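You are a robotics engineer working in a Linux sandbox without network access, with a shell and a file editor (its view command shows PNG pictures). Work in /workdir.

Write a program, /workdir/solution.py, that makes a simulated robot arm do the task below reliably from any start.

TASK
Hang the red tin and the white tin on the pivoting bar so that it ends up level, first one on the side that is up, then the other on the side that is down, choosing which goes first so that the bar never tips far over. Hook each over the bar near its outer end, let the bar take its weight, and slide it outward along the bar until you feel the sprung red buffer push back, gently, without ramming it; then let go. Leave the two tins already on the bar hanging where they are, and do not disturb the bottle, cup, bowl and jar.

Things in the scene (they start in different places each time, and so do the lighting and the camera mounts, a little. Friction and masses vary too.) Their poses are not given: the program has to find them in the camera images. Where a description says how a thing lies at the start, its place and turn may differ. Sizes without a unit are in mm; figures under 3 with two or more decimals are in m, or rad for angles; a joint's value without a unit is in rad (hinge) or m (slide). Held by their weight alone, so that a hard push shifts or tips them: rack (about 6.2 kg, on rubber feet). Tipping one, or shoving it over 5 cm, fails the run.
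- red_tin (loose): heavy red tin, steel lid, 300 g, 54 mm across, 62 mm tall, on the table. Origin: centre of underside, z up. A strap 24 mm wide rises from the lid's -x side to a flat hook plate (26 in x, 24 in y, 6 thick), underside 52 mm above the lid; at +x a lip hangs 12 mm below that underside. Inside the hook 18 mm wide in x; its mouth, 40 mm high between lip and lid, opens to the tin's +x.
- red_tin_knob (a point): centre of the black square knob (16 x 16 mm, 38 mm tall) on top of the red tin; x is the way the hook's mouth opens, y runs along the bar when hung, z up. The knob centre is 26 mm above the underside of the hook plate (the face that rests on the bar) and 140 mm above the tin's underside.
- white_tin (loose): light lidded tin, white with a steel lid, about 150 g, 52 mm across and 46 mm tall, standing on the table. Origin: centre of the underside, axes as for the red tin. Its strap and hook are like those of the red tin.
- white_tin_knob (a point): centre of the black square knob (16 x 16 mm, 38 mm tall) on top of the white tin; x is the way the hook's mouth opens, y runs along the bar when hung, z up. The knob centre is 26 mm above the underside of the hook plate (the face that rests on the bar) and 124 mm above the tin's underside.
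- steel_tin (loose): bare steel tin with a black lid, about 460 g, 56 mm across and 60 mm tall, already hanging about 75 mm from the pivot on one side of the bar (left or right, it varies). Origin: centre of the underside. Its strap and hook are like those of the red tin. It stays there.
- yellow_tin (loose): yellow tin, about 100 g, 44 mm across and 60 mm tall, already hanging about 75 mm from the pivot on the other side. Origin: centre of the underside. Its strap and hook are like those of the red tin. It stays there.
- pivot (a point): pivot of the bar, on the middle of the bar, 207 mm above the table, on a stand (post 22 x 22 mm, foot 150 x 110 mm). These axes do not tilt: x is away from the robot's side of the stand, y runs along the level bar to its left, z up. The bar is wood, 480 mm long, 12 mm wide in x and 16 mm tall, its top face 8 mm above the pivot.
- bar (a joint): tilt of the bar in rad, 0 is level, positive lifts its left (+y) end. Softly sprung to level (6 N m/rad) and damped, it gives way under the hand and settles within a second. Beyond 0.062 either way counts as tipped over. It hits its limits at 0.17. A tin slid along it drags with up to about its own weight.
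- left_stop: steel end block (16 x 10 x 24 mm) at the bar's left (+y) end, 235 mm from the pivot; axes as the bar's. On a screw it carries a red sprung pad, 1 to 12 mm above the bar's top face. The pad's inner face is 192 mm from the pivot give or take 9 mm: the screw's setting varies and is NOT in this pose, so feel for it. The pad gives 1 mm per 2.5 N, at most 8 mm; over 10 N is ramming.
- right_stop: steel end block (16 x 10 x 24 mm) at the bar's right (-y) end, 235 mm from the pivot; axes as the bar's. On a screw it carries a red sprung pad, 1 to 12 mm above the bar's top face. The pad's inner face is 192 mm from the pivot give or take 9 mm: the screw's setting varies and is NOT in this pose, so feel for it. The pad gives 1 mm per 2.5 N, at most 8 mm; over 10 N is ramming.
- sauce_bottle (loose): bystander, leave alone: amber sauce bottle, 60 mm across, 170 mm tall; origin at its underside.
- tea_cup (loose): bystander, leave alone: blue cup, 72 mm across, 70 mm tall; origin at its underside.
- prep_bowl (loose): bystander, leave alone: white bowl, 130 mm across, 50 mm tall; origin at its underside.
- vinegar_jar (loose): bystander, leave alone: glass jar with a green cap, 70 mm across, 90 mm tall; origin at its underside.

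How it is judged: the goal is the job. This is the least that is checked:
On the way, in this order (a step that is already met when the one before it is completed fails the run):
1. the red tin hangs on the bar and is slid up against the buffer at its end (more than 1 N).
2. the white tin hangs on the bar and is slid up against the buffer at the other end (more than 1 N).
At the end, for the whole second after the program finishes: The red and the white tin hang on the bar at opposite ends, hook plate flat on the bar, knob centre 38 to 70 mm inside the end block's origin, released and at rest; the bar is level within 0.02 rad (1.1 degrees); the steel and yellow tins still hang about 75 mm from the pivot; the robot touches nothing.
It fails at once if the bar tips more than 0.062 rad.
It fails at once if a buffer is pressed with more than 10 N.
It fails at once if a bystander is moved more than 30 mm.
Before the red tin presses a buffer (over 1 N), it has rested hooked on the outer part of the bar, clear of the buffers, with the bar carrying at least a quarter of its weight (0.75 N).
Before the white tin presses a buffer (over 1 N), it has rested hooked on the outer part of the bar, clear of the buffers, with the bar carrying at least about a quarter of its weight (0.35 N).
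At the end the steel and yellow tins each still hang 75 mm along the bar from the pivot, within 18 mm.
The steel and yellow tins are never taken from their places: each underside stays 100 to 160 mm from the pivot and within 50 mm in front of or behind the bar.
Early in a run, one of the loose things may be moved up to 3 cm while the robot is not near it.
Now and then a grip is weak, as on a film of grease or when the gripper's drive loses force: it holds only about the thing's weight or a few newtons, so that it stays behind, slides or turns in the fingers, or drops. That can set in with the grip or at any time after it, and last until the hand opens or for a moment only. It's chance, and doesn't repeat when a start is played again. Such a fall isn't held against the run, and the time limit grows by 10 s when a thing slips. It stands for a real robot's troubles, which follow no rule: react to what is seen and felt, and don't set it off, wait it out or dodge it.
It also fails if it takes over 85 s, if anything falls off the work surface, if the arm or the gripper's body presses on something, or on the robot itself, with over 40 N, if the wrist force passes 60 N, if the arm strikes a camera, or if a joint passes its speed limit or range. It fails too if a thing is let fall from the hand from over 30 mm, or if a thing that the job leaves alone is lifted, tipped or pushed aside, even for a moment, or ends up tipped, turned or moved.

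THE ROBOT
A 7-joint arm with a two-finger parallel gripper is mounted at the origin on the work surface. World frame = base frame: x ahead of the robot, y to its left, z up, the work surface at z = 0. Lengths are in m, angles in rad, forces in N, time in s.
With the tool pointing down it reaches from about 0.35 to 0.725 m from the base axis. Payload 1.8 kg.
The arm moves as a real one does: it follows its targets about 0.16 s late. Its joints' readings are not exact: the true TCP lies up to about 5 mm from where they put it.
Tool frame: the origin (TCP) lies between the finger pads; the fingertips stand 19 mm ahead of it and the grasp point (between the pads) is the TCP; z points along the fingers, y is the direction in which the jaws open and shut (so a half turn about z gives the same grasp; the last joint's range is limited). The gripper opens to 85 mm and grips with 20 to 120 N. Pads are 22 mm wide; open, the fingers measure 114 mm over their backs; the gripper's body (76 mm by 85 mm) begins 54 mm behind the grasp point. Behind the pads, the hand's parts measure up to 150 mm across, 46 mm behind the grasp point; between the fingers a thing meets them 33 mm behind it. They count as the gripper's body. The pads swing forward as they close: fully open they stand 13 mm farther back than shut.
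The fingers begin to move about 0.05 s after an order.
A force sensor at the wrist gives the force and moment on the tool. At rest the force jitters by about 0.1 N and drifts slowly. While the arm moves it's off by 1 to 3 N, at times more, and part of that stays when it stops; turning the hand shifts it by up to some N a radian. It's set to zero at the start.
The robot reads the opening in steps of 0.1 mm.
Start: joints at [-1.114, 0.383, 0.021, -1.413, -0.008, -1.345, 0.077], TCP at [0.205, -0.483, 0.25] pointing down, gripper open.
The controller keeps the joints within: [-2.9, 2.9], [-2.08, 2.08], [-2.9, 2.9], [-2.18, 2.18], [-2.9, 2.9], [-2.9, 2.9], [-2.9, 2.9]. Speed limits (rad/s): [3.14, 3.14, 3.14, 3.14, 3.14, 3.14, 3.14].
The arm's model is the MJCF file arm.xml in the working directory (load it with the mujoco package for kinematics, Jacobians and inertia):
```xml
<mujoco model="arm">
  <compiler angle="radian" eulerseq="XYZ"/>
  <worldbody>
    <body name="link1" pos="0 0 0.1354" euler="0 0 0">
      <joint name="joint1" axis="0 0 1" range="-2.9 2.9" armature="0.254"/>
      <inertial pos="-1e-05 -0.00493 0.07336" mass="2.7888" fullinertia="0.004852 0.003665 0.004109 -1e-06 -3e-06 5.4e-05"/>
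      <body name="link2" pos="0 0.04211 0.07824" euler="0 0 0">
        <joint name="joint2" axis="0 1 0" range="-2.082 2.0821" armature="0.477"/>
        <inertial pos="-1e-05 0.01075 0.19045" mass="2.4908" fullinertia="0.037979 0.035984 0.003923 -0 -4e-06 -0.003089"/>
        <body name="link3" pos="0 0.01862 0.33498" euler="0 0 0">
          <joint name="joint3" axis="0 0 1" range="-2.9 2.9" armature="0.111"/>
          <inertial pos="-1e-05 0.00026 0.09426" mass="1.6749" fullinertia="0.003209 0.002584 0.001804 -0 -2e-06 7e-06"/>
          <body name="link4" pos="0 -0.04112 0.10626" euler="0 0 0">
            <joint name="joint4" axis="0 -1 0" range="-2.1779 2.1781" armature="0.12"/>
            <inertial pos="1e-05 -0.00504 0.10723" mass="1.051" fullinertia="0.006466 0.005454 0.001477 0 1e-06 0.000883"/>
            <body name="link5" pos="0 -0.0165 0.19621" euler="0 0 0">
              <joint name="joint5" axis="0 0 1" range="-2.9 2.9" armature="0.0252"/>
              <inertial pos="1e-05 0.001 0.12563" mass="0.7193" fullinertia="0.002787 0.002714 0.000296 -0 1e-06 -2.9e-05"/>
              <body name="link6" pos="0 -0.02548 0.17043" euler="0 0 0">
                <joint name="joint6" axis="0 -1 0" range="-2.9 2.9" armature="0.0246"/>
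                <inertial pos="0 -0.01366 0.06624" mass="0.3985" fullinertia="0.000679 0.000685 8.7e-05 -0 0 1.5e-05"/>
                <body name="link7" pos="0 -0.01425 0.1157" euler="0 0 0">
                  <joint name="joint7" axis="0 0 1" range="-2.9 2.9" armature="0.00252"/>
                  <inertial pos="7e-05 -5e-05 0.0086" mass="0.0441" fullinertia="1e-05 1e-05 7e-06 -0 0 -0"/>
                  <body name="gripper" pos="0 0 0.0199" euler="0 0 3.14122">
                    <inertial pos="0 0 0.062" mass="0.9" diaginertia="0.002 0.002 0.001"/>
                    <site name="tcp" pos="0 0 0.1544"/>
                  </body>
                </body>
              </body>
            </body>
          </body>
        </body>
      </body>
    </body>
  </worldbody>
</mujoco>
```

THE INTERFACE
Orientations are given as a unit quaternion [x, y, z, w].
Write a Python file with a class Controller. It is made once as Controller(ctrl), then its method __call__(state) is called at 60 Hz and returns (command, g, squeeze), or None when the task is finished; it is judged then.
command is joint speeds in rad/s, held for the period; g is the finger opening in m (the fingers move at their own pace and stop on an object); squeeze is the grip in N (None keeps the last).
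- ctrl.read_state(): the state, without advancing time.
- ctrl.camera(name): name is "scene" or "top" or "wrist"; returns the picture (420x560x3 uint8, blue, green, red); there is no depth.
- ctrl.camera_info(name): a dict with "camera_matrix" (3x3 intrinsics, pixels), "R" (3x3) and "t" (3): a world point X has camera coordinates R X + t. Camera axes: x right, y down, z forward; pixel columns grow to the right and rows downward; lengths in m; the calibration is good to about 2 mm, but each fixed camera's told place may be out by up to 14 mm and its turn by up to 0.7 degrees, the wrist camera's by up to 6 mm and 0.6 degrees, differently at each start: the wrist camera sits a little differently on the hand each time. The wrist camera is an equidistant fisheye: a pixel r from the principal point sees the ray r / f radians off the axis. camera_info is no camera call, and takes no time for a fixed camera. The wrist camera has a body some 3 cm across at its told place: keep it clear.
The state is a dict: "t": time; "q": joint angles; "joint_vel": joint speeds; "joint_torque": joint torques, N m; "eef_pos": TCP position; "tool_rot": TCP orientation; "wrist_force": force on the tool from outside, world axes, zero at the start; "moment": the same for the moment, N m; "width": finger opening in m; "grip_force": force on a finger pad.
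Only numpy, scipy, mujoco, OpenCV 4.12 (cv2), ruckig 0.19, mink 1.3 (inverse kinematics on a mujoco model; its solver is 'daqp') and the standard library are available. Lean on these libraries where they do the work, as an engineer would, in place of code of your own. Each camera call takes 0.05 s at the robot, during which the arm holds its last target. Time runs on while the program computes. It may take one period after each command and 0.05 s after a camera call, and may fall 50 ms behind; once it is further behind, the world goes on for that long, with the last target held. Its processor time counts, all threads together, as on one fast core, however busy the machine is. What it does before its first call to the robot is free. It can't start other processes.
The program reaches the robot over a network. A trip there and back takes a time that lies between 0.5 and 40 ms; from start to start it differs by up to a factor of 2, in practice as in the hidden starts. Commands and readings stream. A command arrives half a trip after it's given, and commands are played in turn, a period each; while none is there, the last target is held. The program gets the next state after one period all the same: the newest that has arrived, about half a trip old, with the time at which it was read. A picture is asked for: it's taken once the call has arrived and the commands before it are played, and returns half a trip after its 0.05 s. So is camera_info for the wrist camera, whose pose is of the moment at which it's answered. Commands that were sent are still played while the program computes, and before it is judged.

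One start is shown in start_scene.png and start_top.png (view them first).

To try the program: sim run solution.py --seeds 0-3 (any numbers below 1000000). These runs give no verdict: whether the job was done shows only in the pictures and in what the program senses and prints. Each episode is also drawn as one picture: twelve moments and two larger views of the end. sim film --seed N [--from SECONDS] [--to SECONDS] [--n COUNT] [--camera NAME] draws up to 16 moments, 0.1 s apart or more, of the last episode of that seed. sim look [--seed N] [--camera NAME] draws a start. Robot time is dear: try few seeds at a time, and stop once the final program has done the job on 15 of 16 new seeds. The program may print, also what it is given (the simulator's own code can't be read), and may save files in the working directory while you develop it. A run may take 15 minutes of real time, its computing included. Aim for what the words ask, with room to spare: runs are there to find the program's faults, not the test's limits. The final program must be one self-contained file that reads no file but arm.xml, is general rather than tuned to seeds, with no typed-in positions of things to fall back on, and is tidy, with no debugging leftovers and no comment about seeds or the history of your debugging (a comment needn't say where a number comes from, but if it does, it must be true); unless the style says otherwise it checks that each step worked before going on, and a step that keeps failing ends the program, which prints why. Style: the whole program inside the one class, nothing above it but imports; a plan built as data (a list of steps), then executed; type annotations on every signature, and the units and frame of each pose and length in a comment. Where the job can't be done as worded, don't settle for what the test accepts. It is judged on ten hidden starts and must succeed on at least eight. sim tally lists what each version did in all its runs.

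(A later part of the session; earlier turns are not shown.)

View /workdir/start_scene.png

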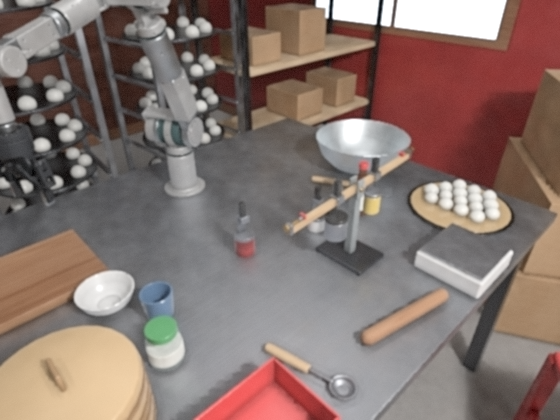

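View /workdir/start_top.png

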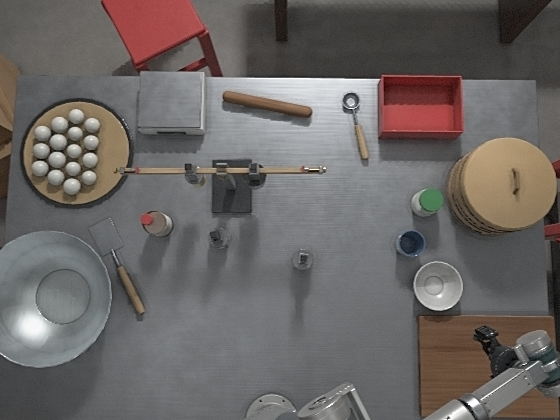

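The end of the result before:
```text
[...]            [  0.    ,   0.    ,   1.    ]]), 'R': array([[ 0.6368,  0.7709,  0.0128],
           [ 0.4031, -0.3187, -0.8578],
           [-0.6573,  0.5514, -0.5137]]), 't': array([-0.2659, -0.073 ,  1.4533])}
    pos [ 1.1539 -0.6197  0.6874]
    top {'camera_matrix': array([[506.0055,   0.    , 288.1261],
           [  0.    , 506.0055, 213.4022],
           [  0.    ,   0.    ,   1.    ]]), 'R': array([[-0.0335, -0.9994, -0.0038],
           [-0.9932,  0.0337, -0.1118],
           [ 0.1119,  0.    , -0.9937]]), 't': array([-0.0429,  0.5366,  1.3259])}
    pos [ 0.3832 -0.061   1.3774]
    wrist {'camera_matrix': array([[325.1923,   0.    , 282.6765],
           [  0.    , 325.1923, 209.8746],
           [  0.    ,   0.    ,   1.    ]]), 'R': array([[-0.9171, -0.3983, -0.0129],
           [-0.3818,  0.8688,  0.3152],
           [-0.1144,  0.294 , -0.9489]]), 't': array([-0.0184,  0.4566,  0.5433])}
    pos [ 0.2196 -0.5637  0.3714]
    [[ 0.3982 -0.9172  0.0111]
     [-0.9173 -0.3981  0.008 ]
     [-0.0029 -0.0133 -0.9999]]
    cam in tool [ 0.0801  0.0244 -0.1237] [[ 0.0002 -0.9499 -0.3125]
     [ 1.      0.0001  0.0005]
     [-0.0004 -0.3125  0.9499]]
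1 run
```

```bash
cd /workdir; sim look --seed 4 --camera scene; python -c "
import cv2,numpy as np
a=cv2.imread('pics/look_4.png')[130:290,90:340];b=cv2.imread('pics/look_9.png')[110:310,200:450]
cv2.imwrite('m.png',cv2.resize(np.vstack([a,b]),None,fx=4,fy=4,interpolation=cv2.INTER_CUBIC))"
```

View /workdir/m.png

```text
picture: /workdir/pics/look_9.png
```

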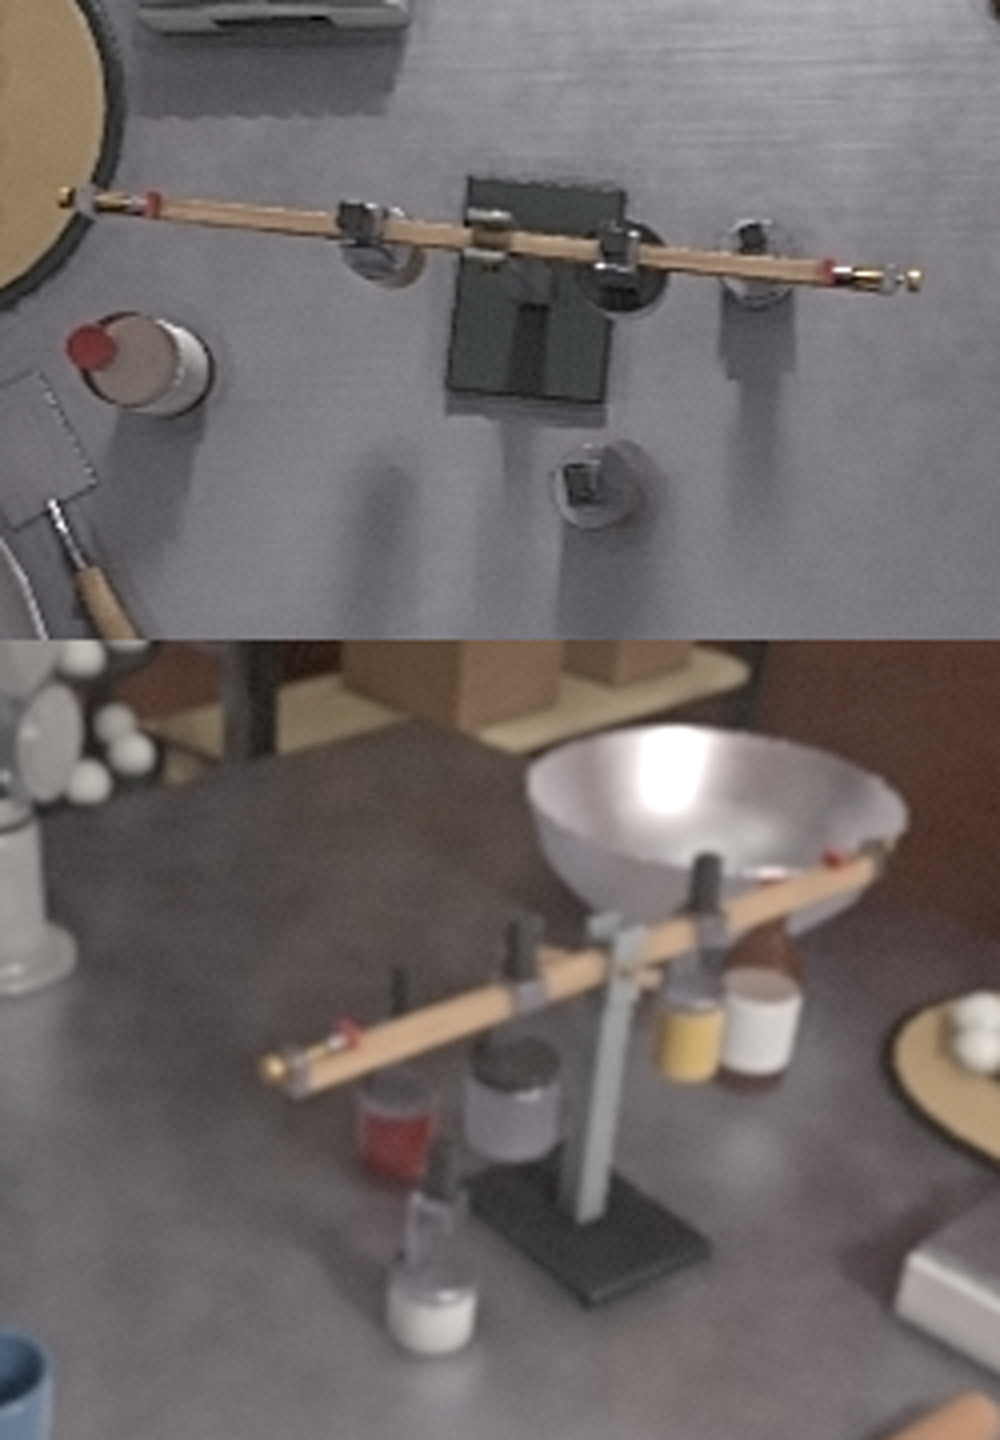

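```bash
cd /workdir; time (for s in $(seq 10 45); do sim look --seed $s --camera top; done > looks.txt); python -c "
import cv2,numpy as np
F=[l.split()[1] for l in open('looks.txt')]
I=[]
for k,f in enumerate(F):
    a=cv2.resize(cv2.imread(f)[120:310,100:450],None,fx=1.4,fy=1.4,interpolation=cv2.INTER_CUBIC);cv2.putText(a,str(k+10),(5,20),0,.7,(0,255,255),2);I.append(a)
for j in range(2):
  cv2.imwrite(f'm{j}.png',np.vstack([np.hstack(I[j*18+r*3:j*18+r*3+3]) for r in range(6)]))"
```

View /workdir/m0.png

View /workdir/m1.png

```text

real	2m13.718s
user	0m1.225s
sys	0m0.394s
```

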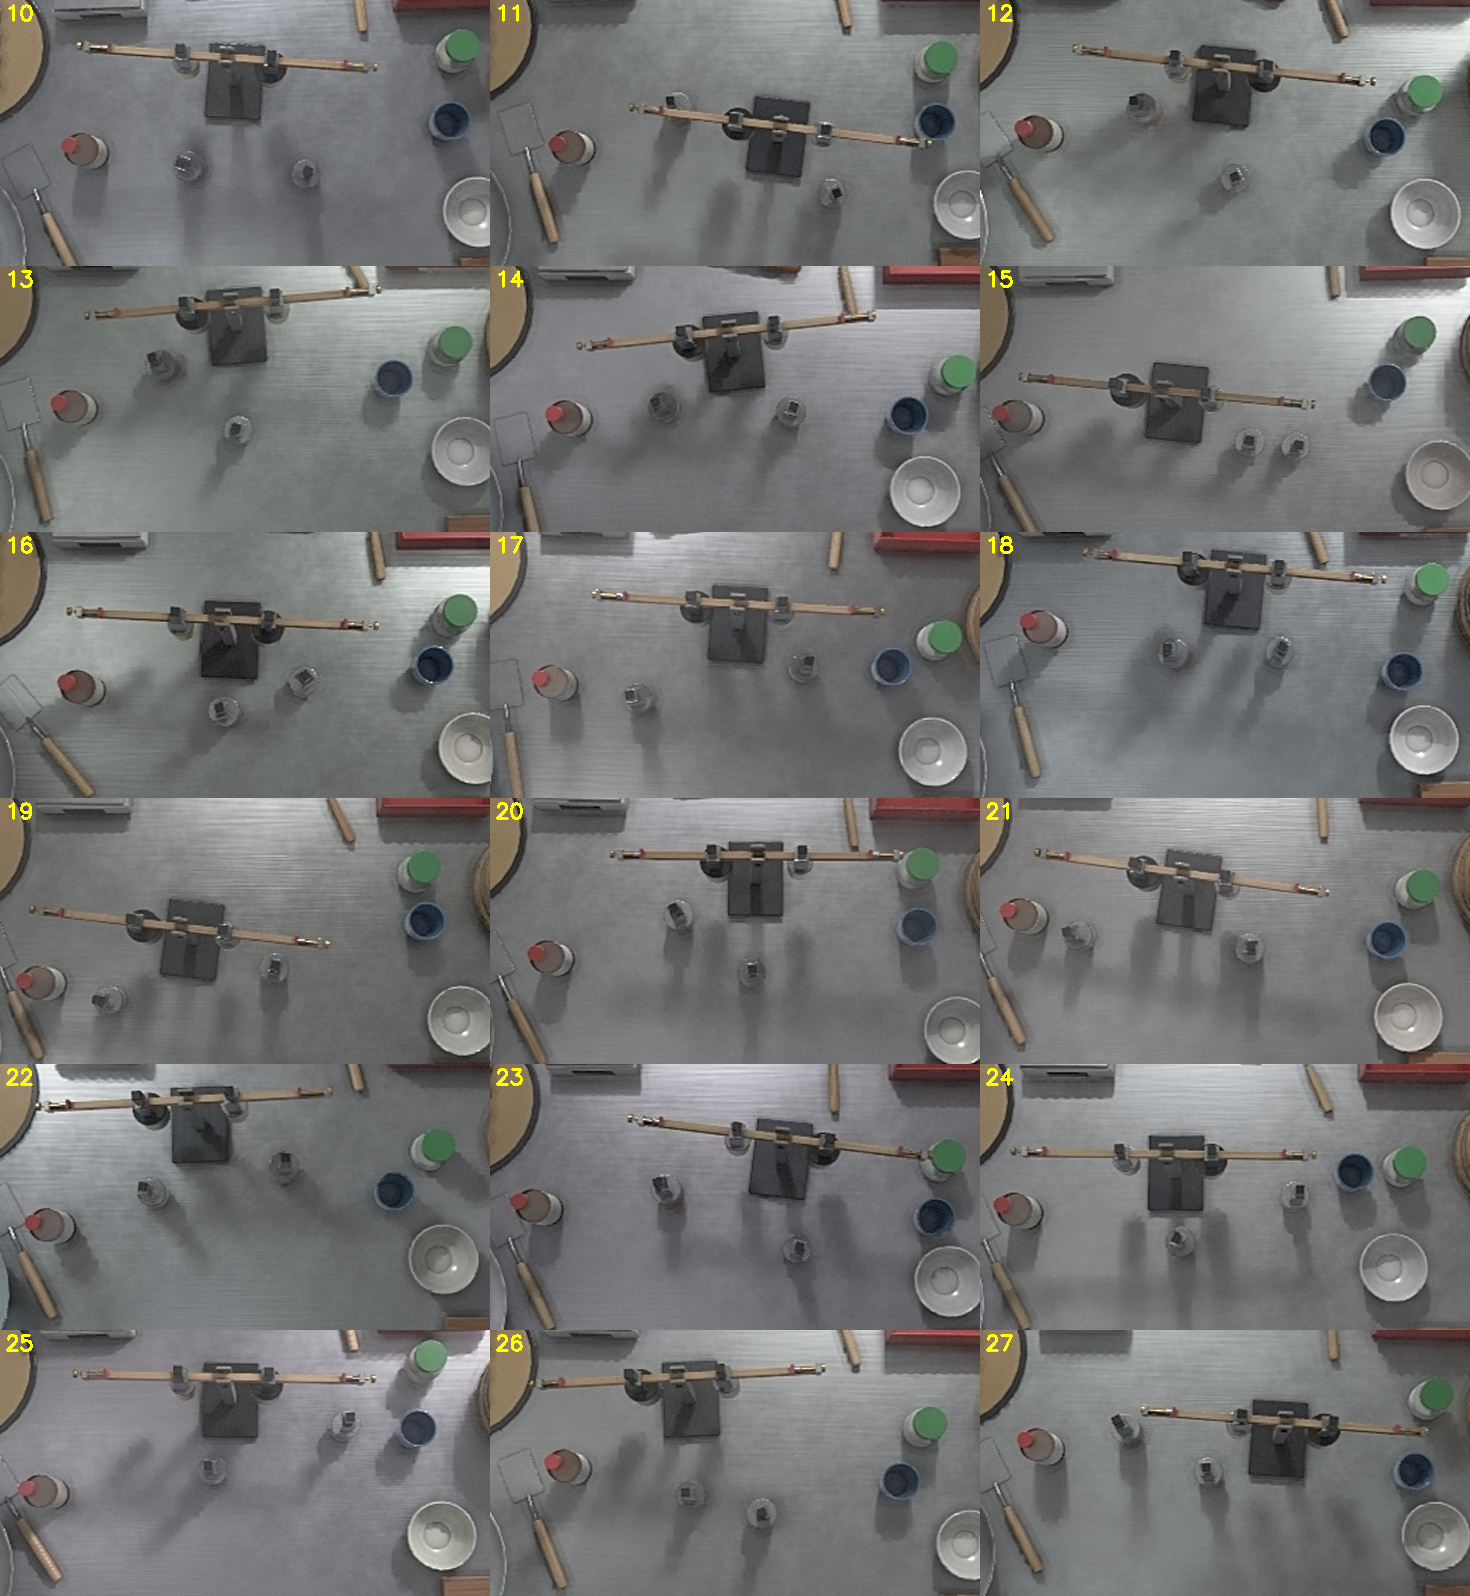

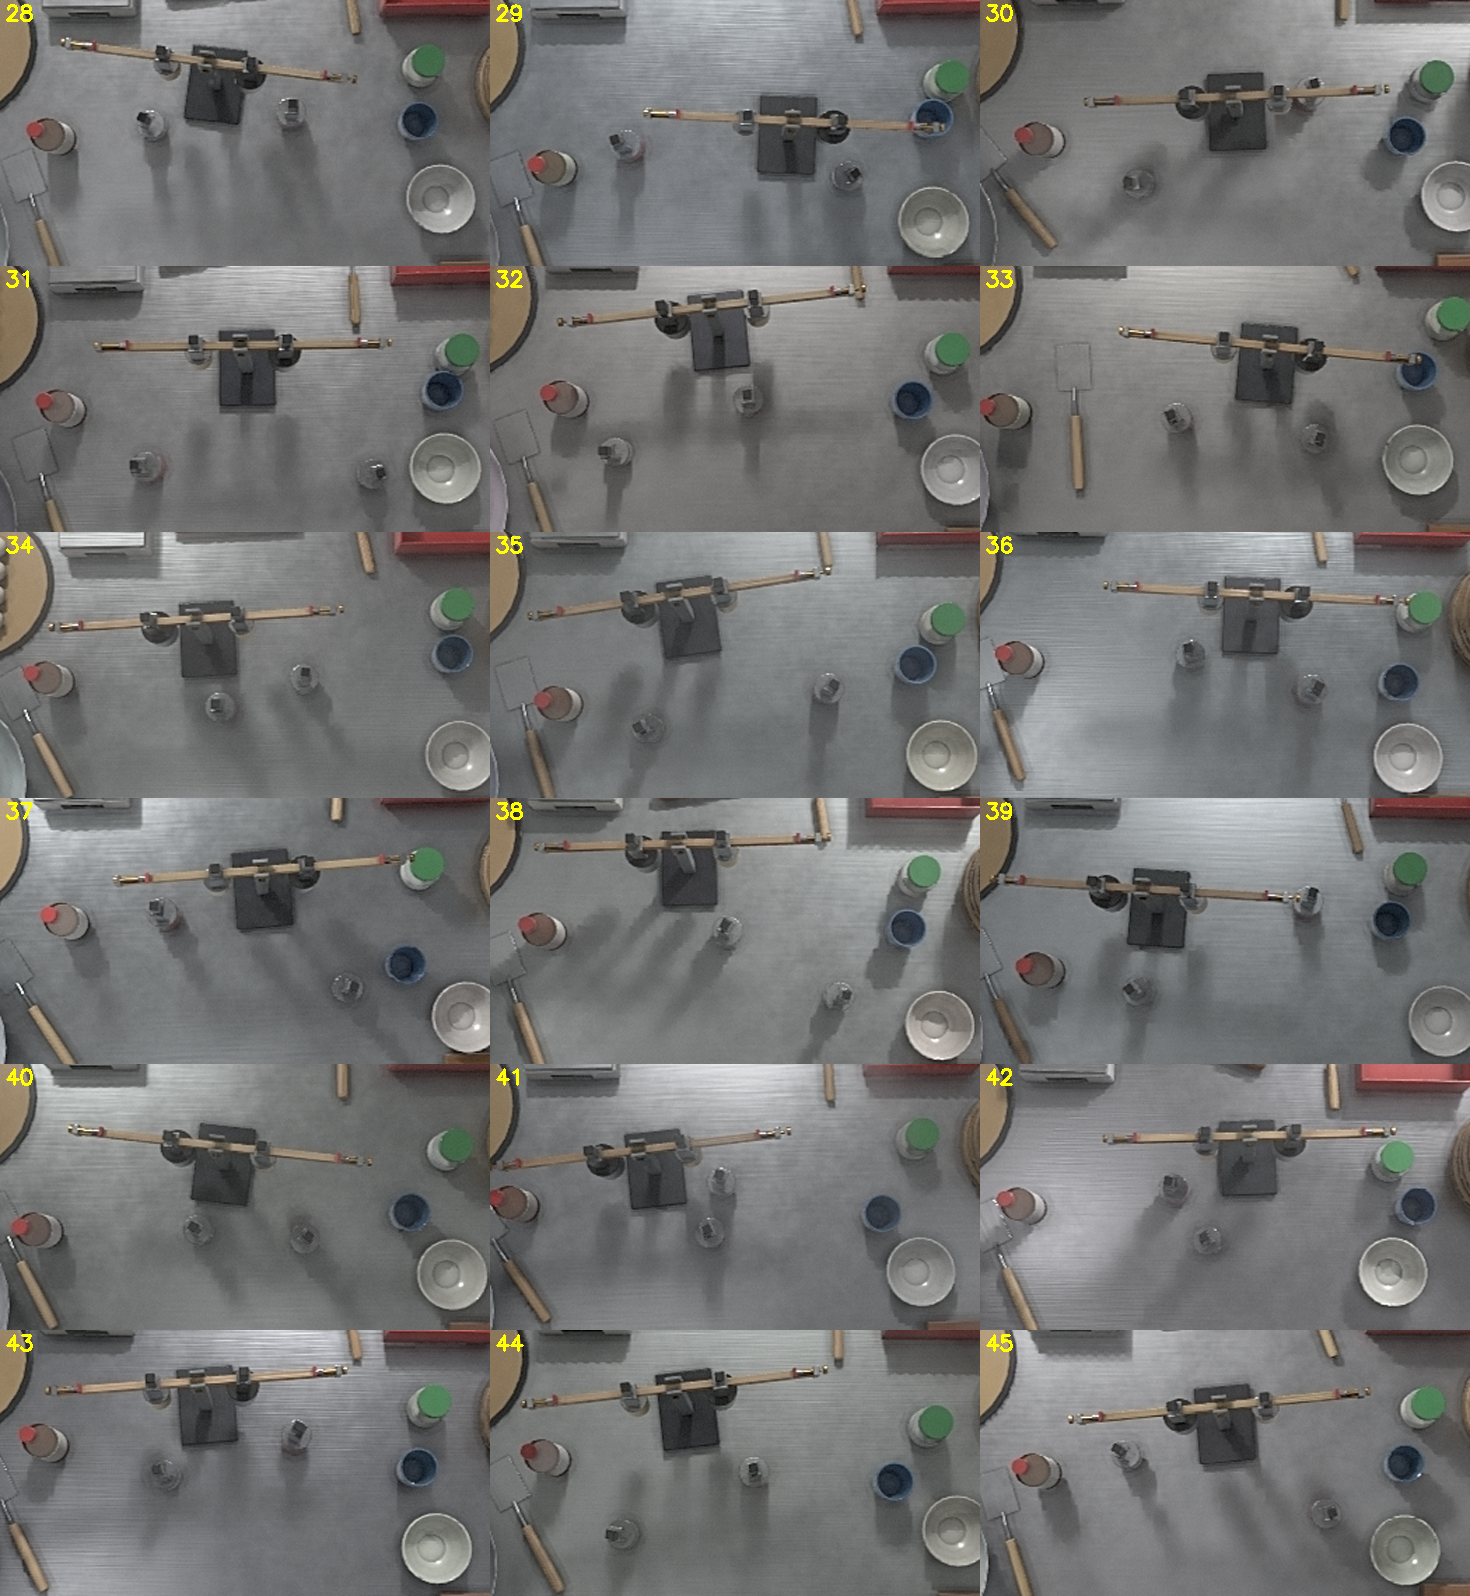

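```bash
cd /workdir; cat > dev/p1.py <<'E'
import numpy as np, mujoco, mink, pickle, time, os
from ruckig import Ruckig, InputParameter, Trajectory
from scipy.spatial.transform import Rotation as Ro
np.set_printoptions(precision=4,suppress=True)
def tool(yaw,lean): return (Ro.from_euler('z',yaw)*Ro.from_euler('y',-lean)*Ro.from_euler('x',np.pi)).as_matrix()
class Controller:
    def __init__(s,c):
        s.m=mujoco.MjModel.from_xml_path('arm.xml'); s.cf=mink.Configuration(s.m)
        s.task=mink.FrameTask('tcp','site',1.0,0.3); s.post=mink.PostureTask(s.m,[1e-3,1e-3,5e-3,1e-3,5e-3,1e-3,1e-3]); s.post.set_target(np.array([0,.3,0,-1.5,0,-1.3,0]))
        s.lim=[mink.ConfigurationLimit(s.m)]
        s.c=c; s.st=c.read_state(); s.q=s.st['q'].copy(); s.g=.085; s.gen=s.run(); s.log=[]; s.pics=[]
    def ik(s,p,R,q,n):
        s.cf.update(q); s.task.set_target(mink.SE3.from_rotation_and_translation(mink.SO3.from_matrix(R),p))
        for i in range(n): s.cf.integrate_inplace(mink.solve_ik(s.cf,[s.task,s.post],1.,'daqp',1e-5,limits=s.lim),1.)
        return s.cf.q.copy()
    def fk(s,q):
        s.cf.update(q);T=s.cf.get_transform_frame_to_world('tcp','site').as_matrix();return T[:3,3],T[:3,:3]
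    def move(s,p,R,v=.4):
        p=np.array(p);p0,R0=s.fk(s.q);w=Ro.from_matrix(R@R0.T).as_rotvec();L=max(np.linalg.norm(p-p0),np.linalg.norm(w)*.3,1e-4)
        i=InputParameter(1);i.target_position=[L];i.max_velocity=[v];i.max_acceleration=[1.];i.max_jerk=[8.];tr=Trajectory(1);Ruckig(1).calculate(i,tr)
        for t in np.arange(1/60,tr.duration+1/60,1/60):
            u=tr.at_time(min(t,tr.duration))[0][0]/L
            yield s.ik(p0+u*(p-p0),Ro.from_rotvec(u*w).as_matrix()@R0,s.q,2)
    def wait(s,t):
        for i in range(int(t*60)): yield s.q
    def snap(s,n='wrist'):
        im=s.c.camera(n);s.pics.append((n,im,s.c.camera_info(n),s.c.read_state()))
    def run(s):
        s.snap('top');s.snap('scene')
        for p,y,l,g in [((.42,-.15,.36),0,.5,.085),((.42,.0,.36),0,.5,.085),((.42,.17,.36),0,.5,.04),((.43,.074,.24),0,.2,.04),((.43,.074,.20),0,.0,.0),((.46,-.04,.28),0,.5,.04),((.55,-.04,.30),0,.35,.016),((.55,.26,.30),0,.35,.016)]:
            s.g=g
            yield from s.move(p,tool(y,l)); yield from s.wait(.7); s.snap(); print(s.st['t'],s.q,s.st['q']-s.q,s.st['eef_pos']-p,s.st['wrist_force'])
        yield from s.move((.55,.24,.30),tool(0,.35),.005); yield from s.wait(.7)
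        yield from s.move((.55,.24,.28),tool(0,.35),.015); yield from s.wait(.7)
        s.snap('scene')
        pickle.dump((s.pics,s.log),open('data/p1.pkl','wb'))
    def __call__(s,st):
        s.st=st; t=time.process_time(); q=next(s.gen,None)
        if q is None: return None
        s.log.append(np.r_[st['t'],s.fk(s.q)[0],st['eef_pos'],st['wrist_force'],time.process_time()-t,st['width']])
        v=(q-s.q)*60; s.q=q.copy(); return v,s.g,40
E
sim run dev/p1.py --seeds 4; python -c "
import pickle,cv2,numpy as np
P,L=pickle.load(open('data/p1.pkl','rb'));I=[p[1] for p in P[2:]]
cv2.imwrite('m.png',np.vstack([np.hstack(I[i:i+3]) for i in (0,3,6)]))
L=np.array(L);np.set_printoptions(precision=4,suppress=True,linewidth=200);print(np.median(L[:,10]));print(L[::12])"; python -c "import matplotlib"
```

View /workdir/m.png

```text
seed 4: ran (22.35 s)
  peaks (forces smoothed over 0.04 s; joint_speed as a share of its limit): {'wrist_N': 2.32, 'joint_speed': 0.39}
  printed:
    2.3583 [-0.317  -0.1031 -0.0535 -1.7549  0.1981 -1.0279 -0.4338] [ 0.0002 -0.0007 -0.0063  0.0043 -0.0109 -0.0022  0.0033] [-0.0018 -0.0052  0.002 ] [ 2.8716 -1.2937  0.1865]
    4.0333 [ 0.0957 -0.2009  0.0274 -1.8661 -0.0648 -0.9806  0.1467] [-0.0026 -0.     -0.0066  0.0035 -0.012  -0.0018  0.0042] [ 0.0005 -0.0068  0.0021] [ 2.8023 -1.5769 -0.1938]
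    5.75 [ 0.5631 -0.097   0.0777 -1.8091 -0.33   -1.0417  0.7539] [-0.0015 -0.0004 -0.0069  0.0036 -0.0115 -0.0018  0.0033] [ 0.0033 -0.0055  0.003 ] [ 2.8317 -1.2763  0.1894]
    7.4417 [ 0.2934  0.0791 -0.001  -1.8593 -0.0675 -1.0124  0.3231] [-0.0033 -0.0001 -0.0039  0.0043 -0.0125 -0.002   0.0022] [ 0.0025 -0.0057  0.0024] [ 3.1326 -1.0895 -0.1593]
    8.8333 [ 0.2517  0.2318  0.0033 -1.7695 -0.0008 -1.1402  0.2556] [-0.002  -0.0001 -0.005   0.0037 -0.0121 -0.0018  0.0032] [ 0.0023 -0.0058  0.0019] [ 3.8693 -1.389   0.0174]
    10.5083 [-0.0052 -0.0565 -0.0051 -1.9589  0.0069 -0.7392 -0.0139] [-0.003   0.0001 -0.0052  0.0039 -0.012  -0.0021  0.0032] [ 0.0004 -0.0061  0.002 ] [ 2.3901 -1.392   0.2903]
    12.0167 [-0.0072  0.209  -0.0004 -1.5615  0.0031 -1.0211 -0.0083] [-0.0028 -0.0002 -0.0044  0.0036 -0.0118 -0.0018  0.0031] [ 0.0002 -0.0068  0.0021] [ 3.3731 -1.32    0.3421]
    14.0583 [ 0.6442  0.3749 -0.0756 -1.3654 -0.1793 -1.1127  0.6342] [-0.0029 -0.0001 -0.0052  0.0038 -0.0118 -0.0019  0.004 ] [ 0.004  -0.0063  0.003 ] [ 3.0143 -1.114   0.1326]
seed 4 drawn, picture: /workdir/pics/film_2_4.png
1 run
0.0
[[ 0.      0.2114 -0.4795 ...  0.      0.0179  0.0854]
 [ 0.3083  0.2166 -0.4713 ...  0.2918  0.      0.085 ]
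 [ 0.5083  0.241  -0.4328 ... -0.5746  0.      0.085 ]
 ...
 [20.5583  0.55    0.24   ...  0.4102  0.      0.0159]
 [20.7583  0.55    0.24   ...  0.3159  0.      0.0159]
 [20.9583  0.55    0.24   ...  0.4728  0.      0.0159]]
Traceback (most recent call last):
  File "<string>", line 1, in <module>
    import matplotlib
ModuleNotFoundError: No module named 'matplotlib'
```

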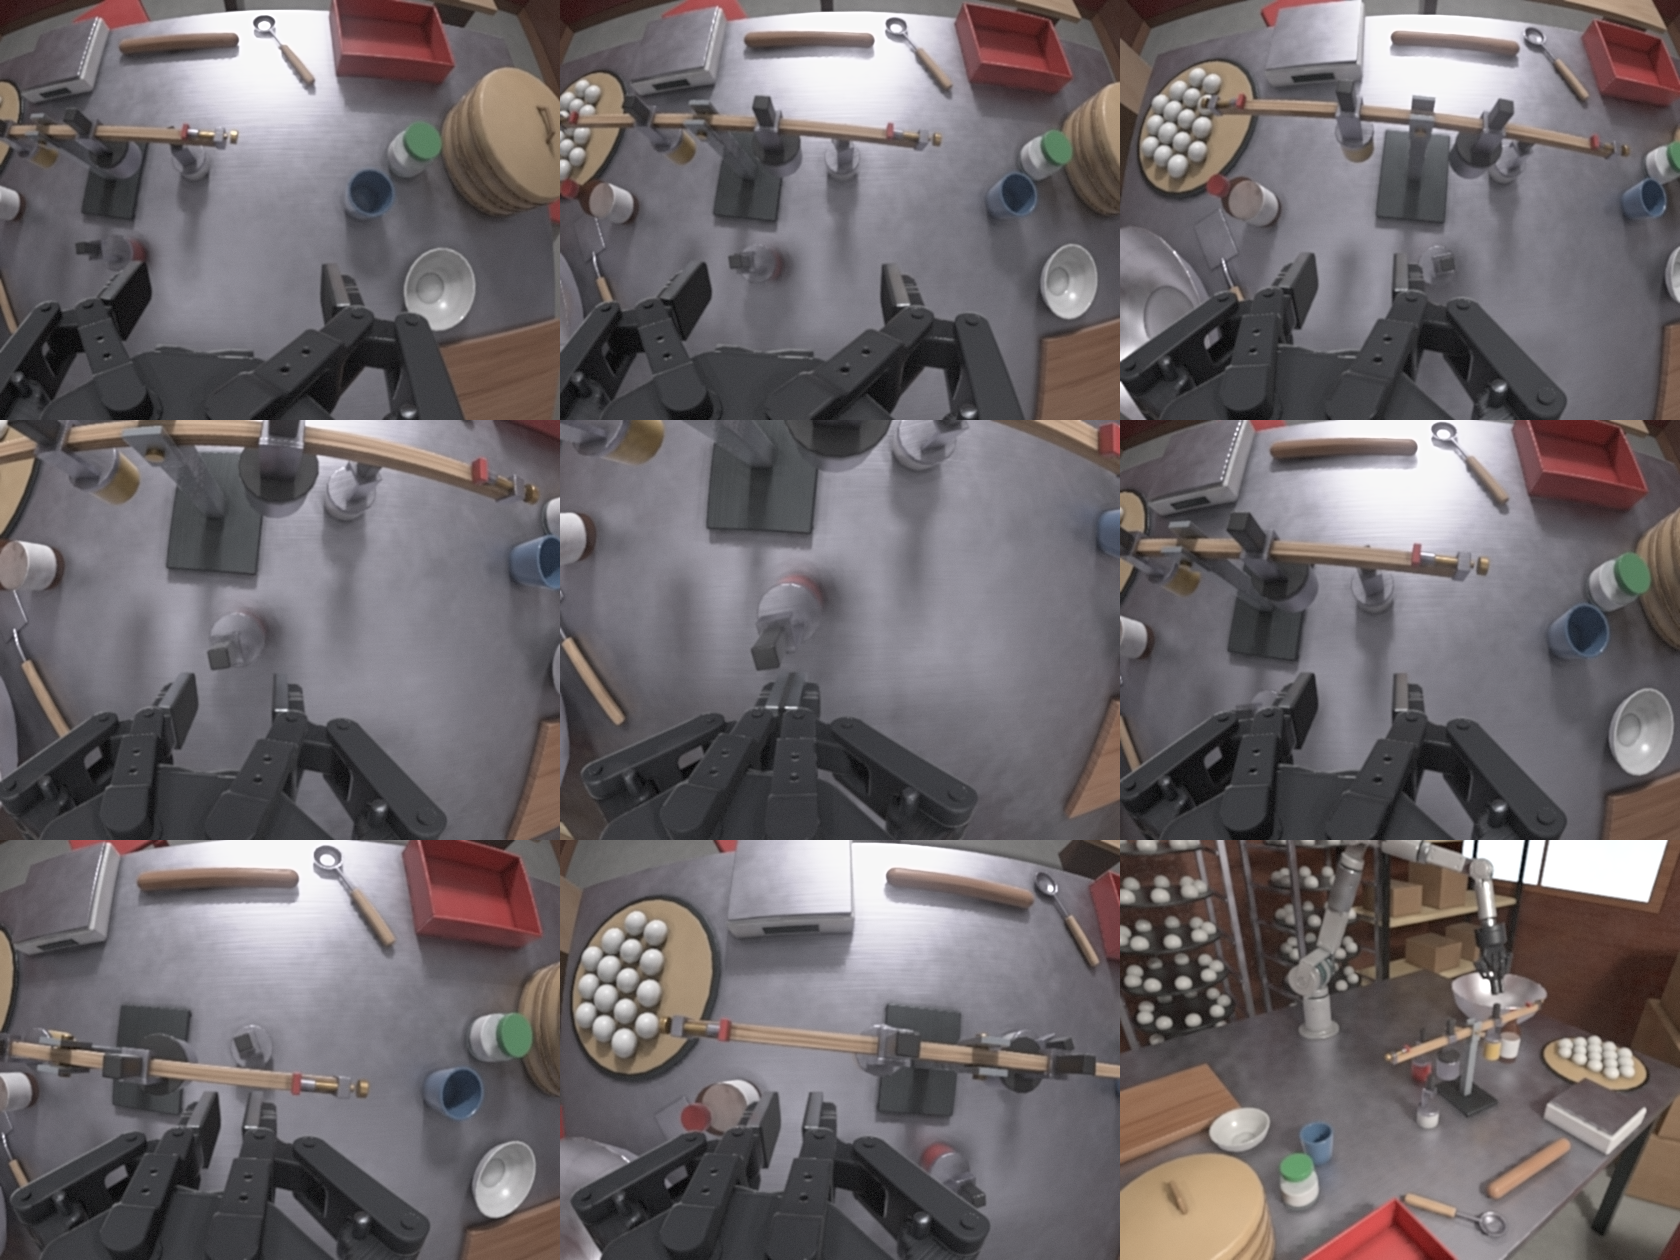

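```bash
cd /workdir; python -c "
import pickle,cv2,numpy as np
P,L=pickle.load(open('data/p1.pkl','rb'))
L=np.array(L);np.set_printoptions(precision=4,suppress=True,linewidth=200,threshold=100000);print(L[:,10].mean());print(L[:24:2,:10]);print(L[120:200:4,:10]);print(L[-470::7,:10])
for p in P[2:-1]:
  from scipy.spatial.transform import Rotation as Ro
  i=p[2];st=p[3];Rt=Ro.from_quat(st['tool_rot']).as_matrix();print(Rt.T@(-i['R'].T@i['t']-st['eef_pos']),Ro.from_matrix(Rt.T@i['R'].T).as_rotvec())
a=P[5][1][130:290,140:340];b=P[6][1][130:290,140:340];c=P[8][1][140:300,150:350];d=P[7][1][90:250,180:380]
cv2.imwrite('m.png',cv2.resize(np.vstack([np.hstack([a,b]),np.hstack([c,d])]),None,fx=4,fy=4,interpolation=cv2.INTER_CUBIC))
"
```

View /workdir/m.png

```text
0.00020300975774877676
[[ 0.      0.2114 -0.4795  0.2483  0.2114 -0.4795  0.2483  0.      0.      0.    ]
 [ 0.1417  0.2114 -0.4795  0.2483  0.2114 -0.4796  0.2483  0.1229 -0.0972  0.0729]
 [ 0.175   0.2116 -0.4792  0.2484  0.2114 -0.4796  0.2483  1.387  -1.6961 -0.6084]
 [ 0.2083  0.2121 -0.4785  0.2487  0.2103 -0.4792  0.2485 -0.2132 -0.1075 -0.3311]
 [ 0.2417  0.213  -0.477   0.2492  0.2088 -0.4792  0.2493 -0.5793 -0.3273  0.7596]
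 [ 0.275   0.2145 -0.4746  0.25    0.2078 -0.4792  0.2499 -0.1327 -0.1583  0.9323]
 [ 0.3083  0.2166 -0.4713  0.2511  0.2075 -0.479   0.2501  0.3658 -0.38    0.2918]
 [ 0.3417  0.2192 -0.4672  0.2525  0.2075 -0.4787  0.2501 -0.1094 -0.0939 -0.6825]
 [ 0.375   0.2225 -0.4621  0.2542  0.2079 -0.4789  0.2507 -0.0291  0.5333 -0.9017]
 [ 0.4083  0.2262 -0.4561  0.2563  0.2076 -0.4794  0.2521 -1.3118 -1.3285  1.2597]
 [ 0.4417  0.2306 -0.4492  0.2586  0.2088 -0.4768  0.2536 -1.465  -0.8769  0.6983]
 [ 0.475   0.2355 -0.4414  0.2612  0.2122 -0.472   0.2548  0.2016  1.1105 -1.0757]]
[[ 2.1083  0.42   -0.15    0.36    0.4155 -0.161   0.3619  1.8883 -1.3416  0.3366]
 [ 2.175   0.42   -0.15    0.36    0.4166 -0.1587  0.362   2.2858 -1.3309  0.7385]
 [ 2.2417  0.42   -0.15    0.36    0.4175 -0.1566  0.3619  2.5184 -0.7984 -0.2175]
 [ 2.3083  0.42   -0.15    0.36    0.4181 -0.1554  0.3621  2.5656 -0.2857  0.3036]
 [ 2.4333  0.42   -0.15    0.36    0.4182 -0.1554  0.362   2.6885 -1.4036  0.2975]
 [ 2.5     0.42   -0.1492  0.36    0.4183 -0.1551  0.3621  2.6263 -1.3119  0.4526]
 [ 2.5667  0.42   -0.1455  0.36    0.4183 -0.1549  0.3618  2.4605 -1.2779  0.1365]
 [ 2.6333  0.42   -0.1374  0.36    0.4182 -0.1543  0.361   2.8474 -1.3333  0.5092]
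 [ 2.7     0.42   -0.1249  0.36    0.4169 -0.1538  0.3605  2.5452 -2.7136 -0.2104]
 [ 2.7667  0.42   -0.108   0.36    0.4169 -0.1469  0.3607  2.0339 -2.8439  1.0715]
 [ 2.8333  0.42   -0.0875  0.36    0.4182 -0.1327  0.3607  3.964  -1.6259  0.3365]
 [ 2.9     0.42   -0.0656  0.36    0.419  -0.1158  0.3608  3.1003 -0.8637  1.4355]
 [ 2.9667  0.42   -0.0447  0.36    0.4194 -0.0973  0.361   2.1436  1.3393  0.2556]
 [ 3.0333  0.42   -0.0272  0.36    0.4201 -0.0758  0.361   2.3456 -0.9628 -1.128 ]
 [ 3.1     0.42   -0.0141  0.36    0.4206 -0.0544  0.3612  1.6954 -1.3941 -0.0225]
 [ 3.1667  0.42   -0.0054  0.36    0.4211 -0.0339  0.3612  3.6272 -1.5364  1.3108]
 [ 3.2333  0.42   -0.0011  0.36    0.4216 -0.0163  0.3613  4.2962  1.3543 -0.545 ]
 [ 3.3     0.42   -0.      0.36    0.4212 -0.0082  0.3613  3.6206 -0.6901  0.7125]
 [ 3.3667  0.42   -0.      0.36    0.421  -0.0035  0.3615  3.6522 -0.2013  0.7295]
 [ 3.4333  0.42   -0.      0.36    0.421  -0.0014  0.3615  3.8704 -1.2512  0.1518]]
[[13.1083  0.55    0.2433  0.3     0.5524  0.2009  0.3019  3.5863  0.5007 -0.9329]
 [13.225   0.55    0.2574  0.3     0.5516  0.2327  0.3015  3.1475 -0.2685 -0.9246]
 [13.3417  0.55    0.26    0.3     0.5513  0.2505  0.3015  1.1538  0.6143  1.0582]
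 [13.4583  0.55    0.26    0.3     0.5527  0.2539  0.3024  3.2292 -1.071   0.2947]
 [13.575   0.55    0.26    0.3     0.5535  0.2537  0.3029  2.9268 -1.2999 -0.0494]
 [13.6917  0.55    0.26    0.3     0.5538  0.2535  0.303   3.0335 -1.046   0.184 ]
 [13.8083  0.55    0.26    0.3     0.5539  0.2536  0.303   3.0348 -1.3054  0.0067]
 [13.925   0.55    0.26    0.3     0.554   0.2535  0.3031  3.1225 -1.2051  0.1838]
 [14.0417  0.55    0.26    0.3     0.554   0.2536  0.303   3.2367 -0.8958  0.3418]
 [14.2083  0.55    0.2596  0.3     0.5539  0.2538  0.303   3.0822 -1.2805  0.3715]
 [14.325   0.55    0.259   0.3     0.5539  0.2538  0.303   3.0617 -1.3124  0.0956]
 [14.4417  0.55    0.2585  0.3     0.5539  0.2538  0.303   3.2552 -1.3322  0.2559]
 [14.5583  0.55    0.2579  0.3     0.5539  0.2537  0.303   3.1851 -1.2825  0.3694]
 [14.675   0.55    0.2573  0.3     0.5544  0.2527  0.303   3.0507 -0.9713  0.2779]
 [14.7917  0.55    0.2567  0.3     0.555   0.252   0.303   3.3494 -1.4575  0.2594]
 [14.9083  0.55    0.2561  0.3     0.5547  0.2507  0.3028  3.3153 -1.3685 -0.1817]
 [15.025   0.55    0.2555  0.3     0.5545  0.2497  0.303   3.315  -1.7585  0.1498]
 [15.1417  0.55    0.255   0.3     0.5542  0.2493  0.3031  3.3134 -1.5039 -0.1521]
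 [15.2583  0.55    0.2544  0.3     0.5541  0.2487  0.3031  3.4016 -1.7088  0.2537]
 [15.375   0.55    0.2538  0.3     0.554   0.2483  0.3031  3.2329 -1.5887  0.2644]
 [15.4917  0.55    0.2532  0.3     0.5539  0.2478  0.3031  3.1257 -1.2455  0.2862]
 [15.6083  0.55    0.2526  0.3     0.5539  0.2472  0.303   3.1578 -1.3542  0.2971]
 [15.725   0.55    0.252   0.3     0.5538  0.2467  0.303   3.1199 -1.6092  0.4621]
 [15.8417  0.55    0.2515  0.3     0.5538  0.2461  0.303   2.7279 -1.3502  0.4294]
 [15.9583  0.55    0.2509  0.3     0.5538  0.2455  0.303   3.1441 -1.331   0.2316]
 [16.075   0.55    0.2503  0.3     0.5538  0.245   0.303   2.825  -1.5618  0.3201]
 [16.1917  0.55    0.2497  0.3     0.5538  0.2444  0.303   2.6075 -1.379   0.2105]
 [16.3083  0.55    0.2491  0.3     0.5538  0.2438  0.303   2.7142 -1.6166 -0.0142]
 [16.425   0.55    0.2485  0.3     0.5538  0.2432  0.303   2.6432 -1.5393  0.3046]
 [16.5417  0.55    0.248   0.3     0.5538  0.2426  0.303   2.9374 -1.6113  0.3178]
 [16.6583  0.55    0.2474  0.3     0.5538  0.242   0.303   3.0718 -1.3638  0.155 ]
 [16.775   0.55    0.2468  0.3     0.5538  0.2414  0.303   2.9604 -1.2524  0.3144]
 [16.8917  0.55    0.2462  0.3     0.5538  0.2409  0.303   2.8383 -1.3963  0.2533]
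 [17.0083  0.55    0.2456  0.3     0.5538  0.2403  0.303   2.9355 -1.4398  0.3623]
 [17.125   0.55    0.245   0.3     0.5537  0.2397  0.303   2.618  -1.2882  0.2865]
 [17.2417  0.55    0.2445  0.3     0.5537  0.2391  0.303   3.0687 -1.4877  0.3833]
 [17.3583  0.55    0.2439  0.3     0.5537  0.2385  0.303   2.8997 -1.1629  0.4207]
 [17.475   0.55    0.2433  0.3     0.5537  0.2379  0.303   3.2516 -1.3849  0.2209]
 [17.5917  0.55    0.2427  0.3     0.5537  0.2373  0.303   3.1765 -1.0473  0.2981]
 [17.7083  0.55    0.2421  0.3     0.5537  0.2368  0.303   3.3721 -0.9987  0.2578]
 [17.825   0.55    0.2415  0.3     0.5537  0.2362  0.303   3.2331 -1.2722  0.4954]
 [17.9417  0.55    0.241   0.3     0.5537  0.2356  0.303   3.2201 -0.9994  0.1821]
 [18.0583  0.55    0.2404  0.3     0.5537  0.235   0.303   3.1956 -1.3092  0.5712]
 [18.175   0.55    0.24    0.3     0.5537  0.2344  0.303   3.3728 -1.5438  0.382 ]
 [18.2917  0.55    0.24    0.3     0.5537  0.234   0.303   3.1496 -1.4876  0.0231]
 [18.4083  0.55    0.24    0.3     0.5537  0.2339  0.3029  3.2552 -1.5503  0.3711]
 [18.525   0.55    0.24    0.3     0.5537  0.2339  0.3029  3.2441 -1.6326  0.1837]
 [18.6417  0.55    0.24    0.3     0.5537  0.2339  0.3029  3.3501 -1.5334  0.1973]
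 [18.7583  0.55    0.24    0.3     0.5537  0.2339  0.3029  3.3093 -1.4188  0.3051]
 [18.875   0.55    0.24    0.3     0.5537  0.2339  0.303   3.243  -1.493   0.3621]
 [18.9917  0.55    0.24    0.2987  0.5537  0.234   0.3029  3.3745 -1.4821  0.638 ]
 [19.1083  0.55    0.24    0.2969  0.5536  0.234   0.3021  3.153  -1.5781 -0.2363]
 [19.225   0.55    0.24    0.2952  0.5536  0.2339  0.3008  2.9552 -1.3804  0.2377]
 [19.3417  0.55    0.24    0.2934  0.5535  0.234   0.2995  3.2469 -1.3054  0.4453]
 [19.4583  0.55    0.24    0.2917  0.5535  0.2341  0.2982  2.7427 -0.9535  0.1245]
 [19.575   0.55    0.24    0.2899  0.5536  0.2341  0.2967  2.9665 -1.1392  0.6727]
 [19.6917  0.55    0.24    0.2882  0.5536  0.2339  0.2942  3.0891 -1.6094  0.4146]
 [19.8083  0.55    0.24    0.2864  0.5536  0.234   0.292   2.6151 -0.7322  0.5023]
 [19.925   0.55    0.24    0.2847  0.5537  0.234   0.29    3.102  -1.0156  0.486 ]
 [20.0417  0.55    0.24    0.2829  0.5537  0.234   0.2881  3.5081 -1.4288  0.0801]
 [20.1583  0.55    0.24    0.2812  0.5537  0.2341  0.2863  3.2438 -1.2066  0.6668]
 [20.275   0.55    0.24    0.28    0.5537  0.2341  0.2846  3.0972 -1.3236  0.644 ]
 [20.3917  0.55    0.24    0.28    0.5537  0.2341  0.2833  3.3192 -1.2776  0.2966]
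 [20.5083  0.55    0.24    0.28    0.5538  0.234   0.2831  3.2858 -1.1523  0.3799]
 [20.625   0.55    0.24    0.28    0.5538  0.234   0.283   3.3255 -1.2035  0.3871]
 [20.7417  0.55    0.24    0.28    0.5538  0.234   0.283   3.1988 -1.1989  0.3776]
 [20.8583  0.55    0.24    0.28    0.5538  0.234   0.283   3.3587 -1.0988  0.4104]
 [20.975   0.55    0.24    0.28    0.5538  0.234   0.283   3.1406 -1.3038  0.3107]]
[ 0.0801  0.0243 -0.1237] [-0.2498 -0.2489  1.5561]
[ 0.0801  0.0244 -0.1237] [-0.2498 -0.249   1.5562]
[ 0.0801  0.0243 -0.1237] [-0.2498 -0.249   1.5562]
[ 0.0801  0.0243 -0.1237] [-0.2498 -0.249   1.5562]
[ 0.0801  0.0244 -0.1237] [-0.2498 -0.249   1.5562]
[ 0.0801  0.0243 -0.1237] [-0.2498 -0.249   1.5562]
[ 0.0801  0.0244 -0.1237] [-0.2498 -0.249   1.5562]
[ 0.0801  0.0244 -0.1237] [-0.2498 -0.249   1.5562]
```

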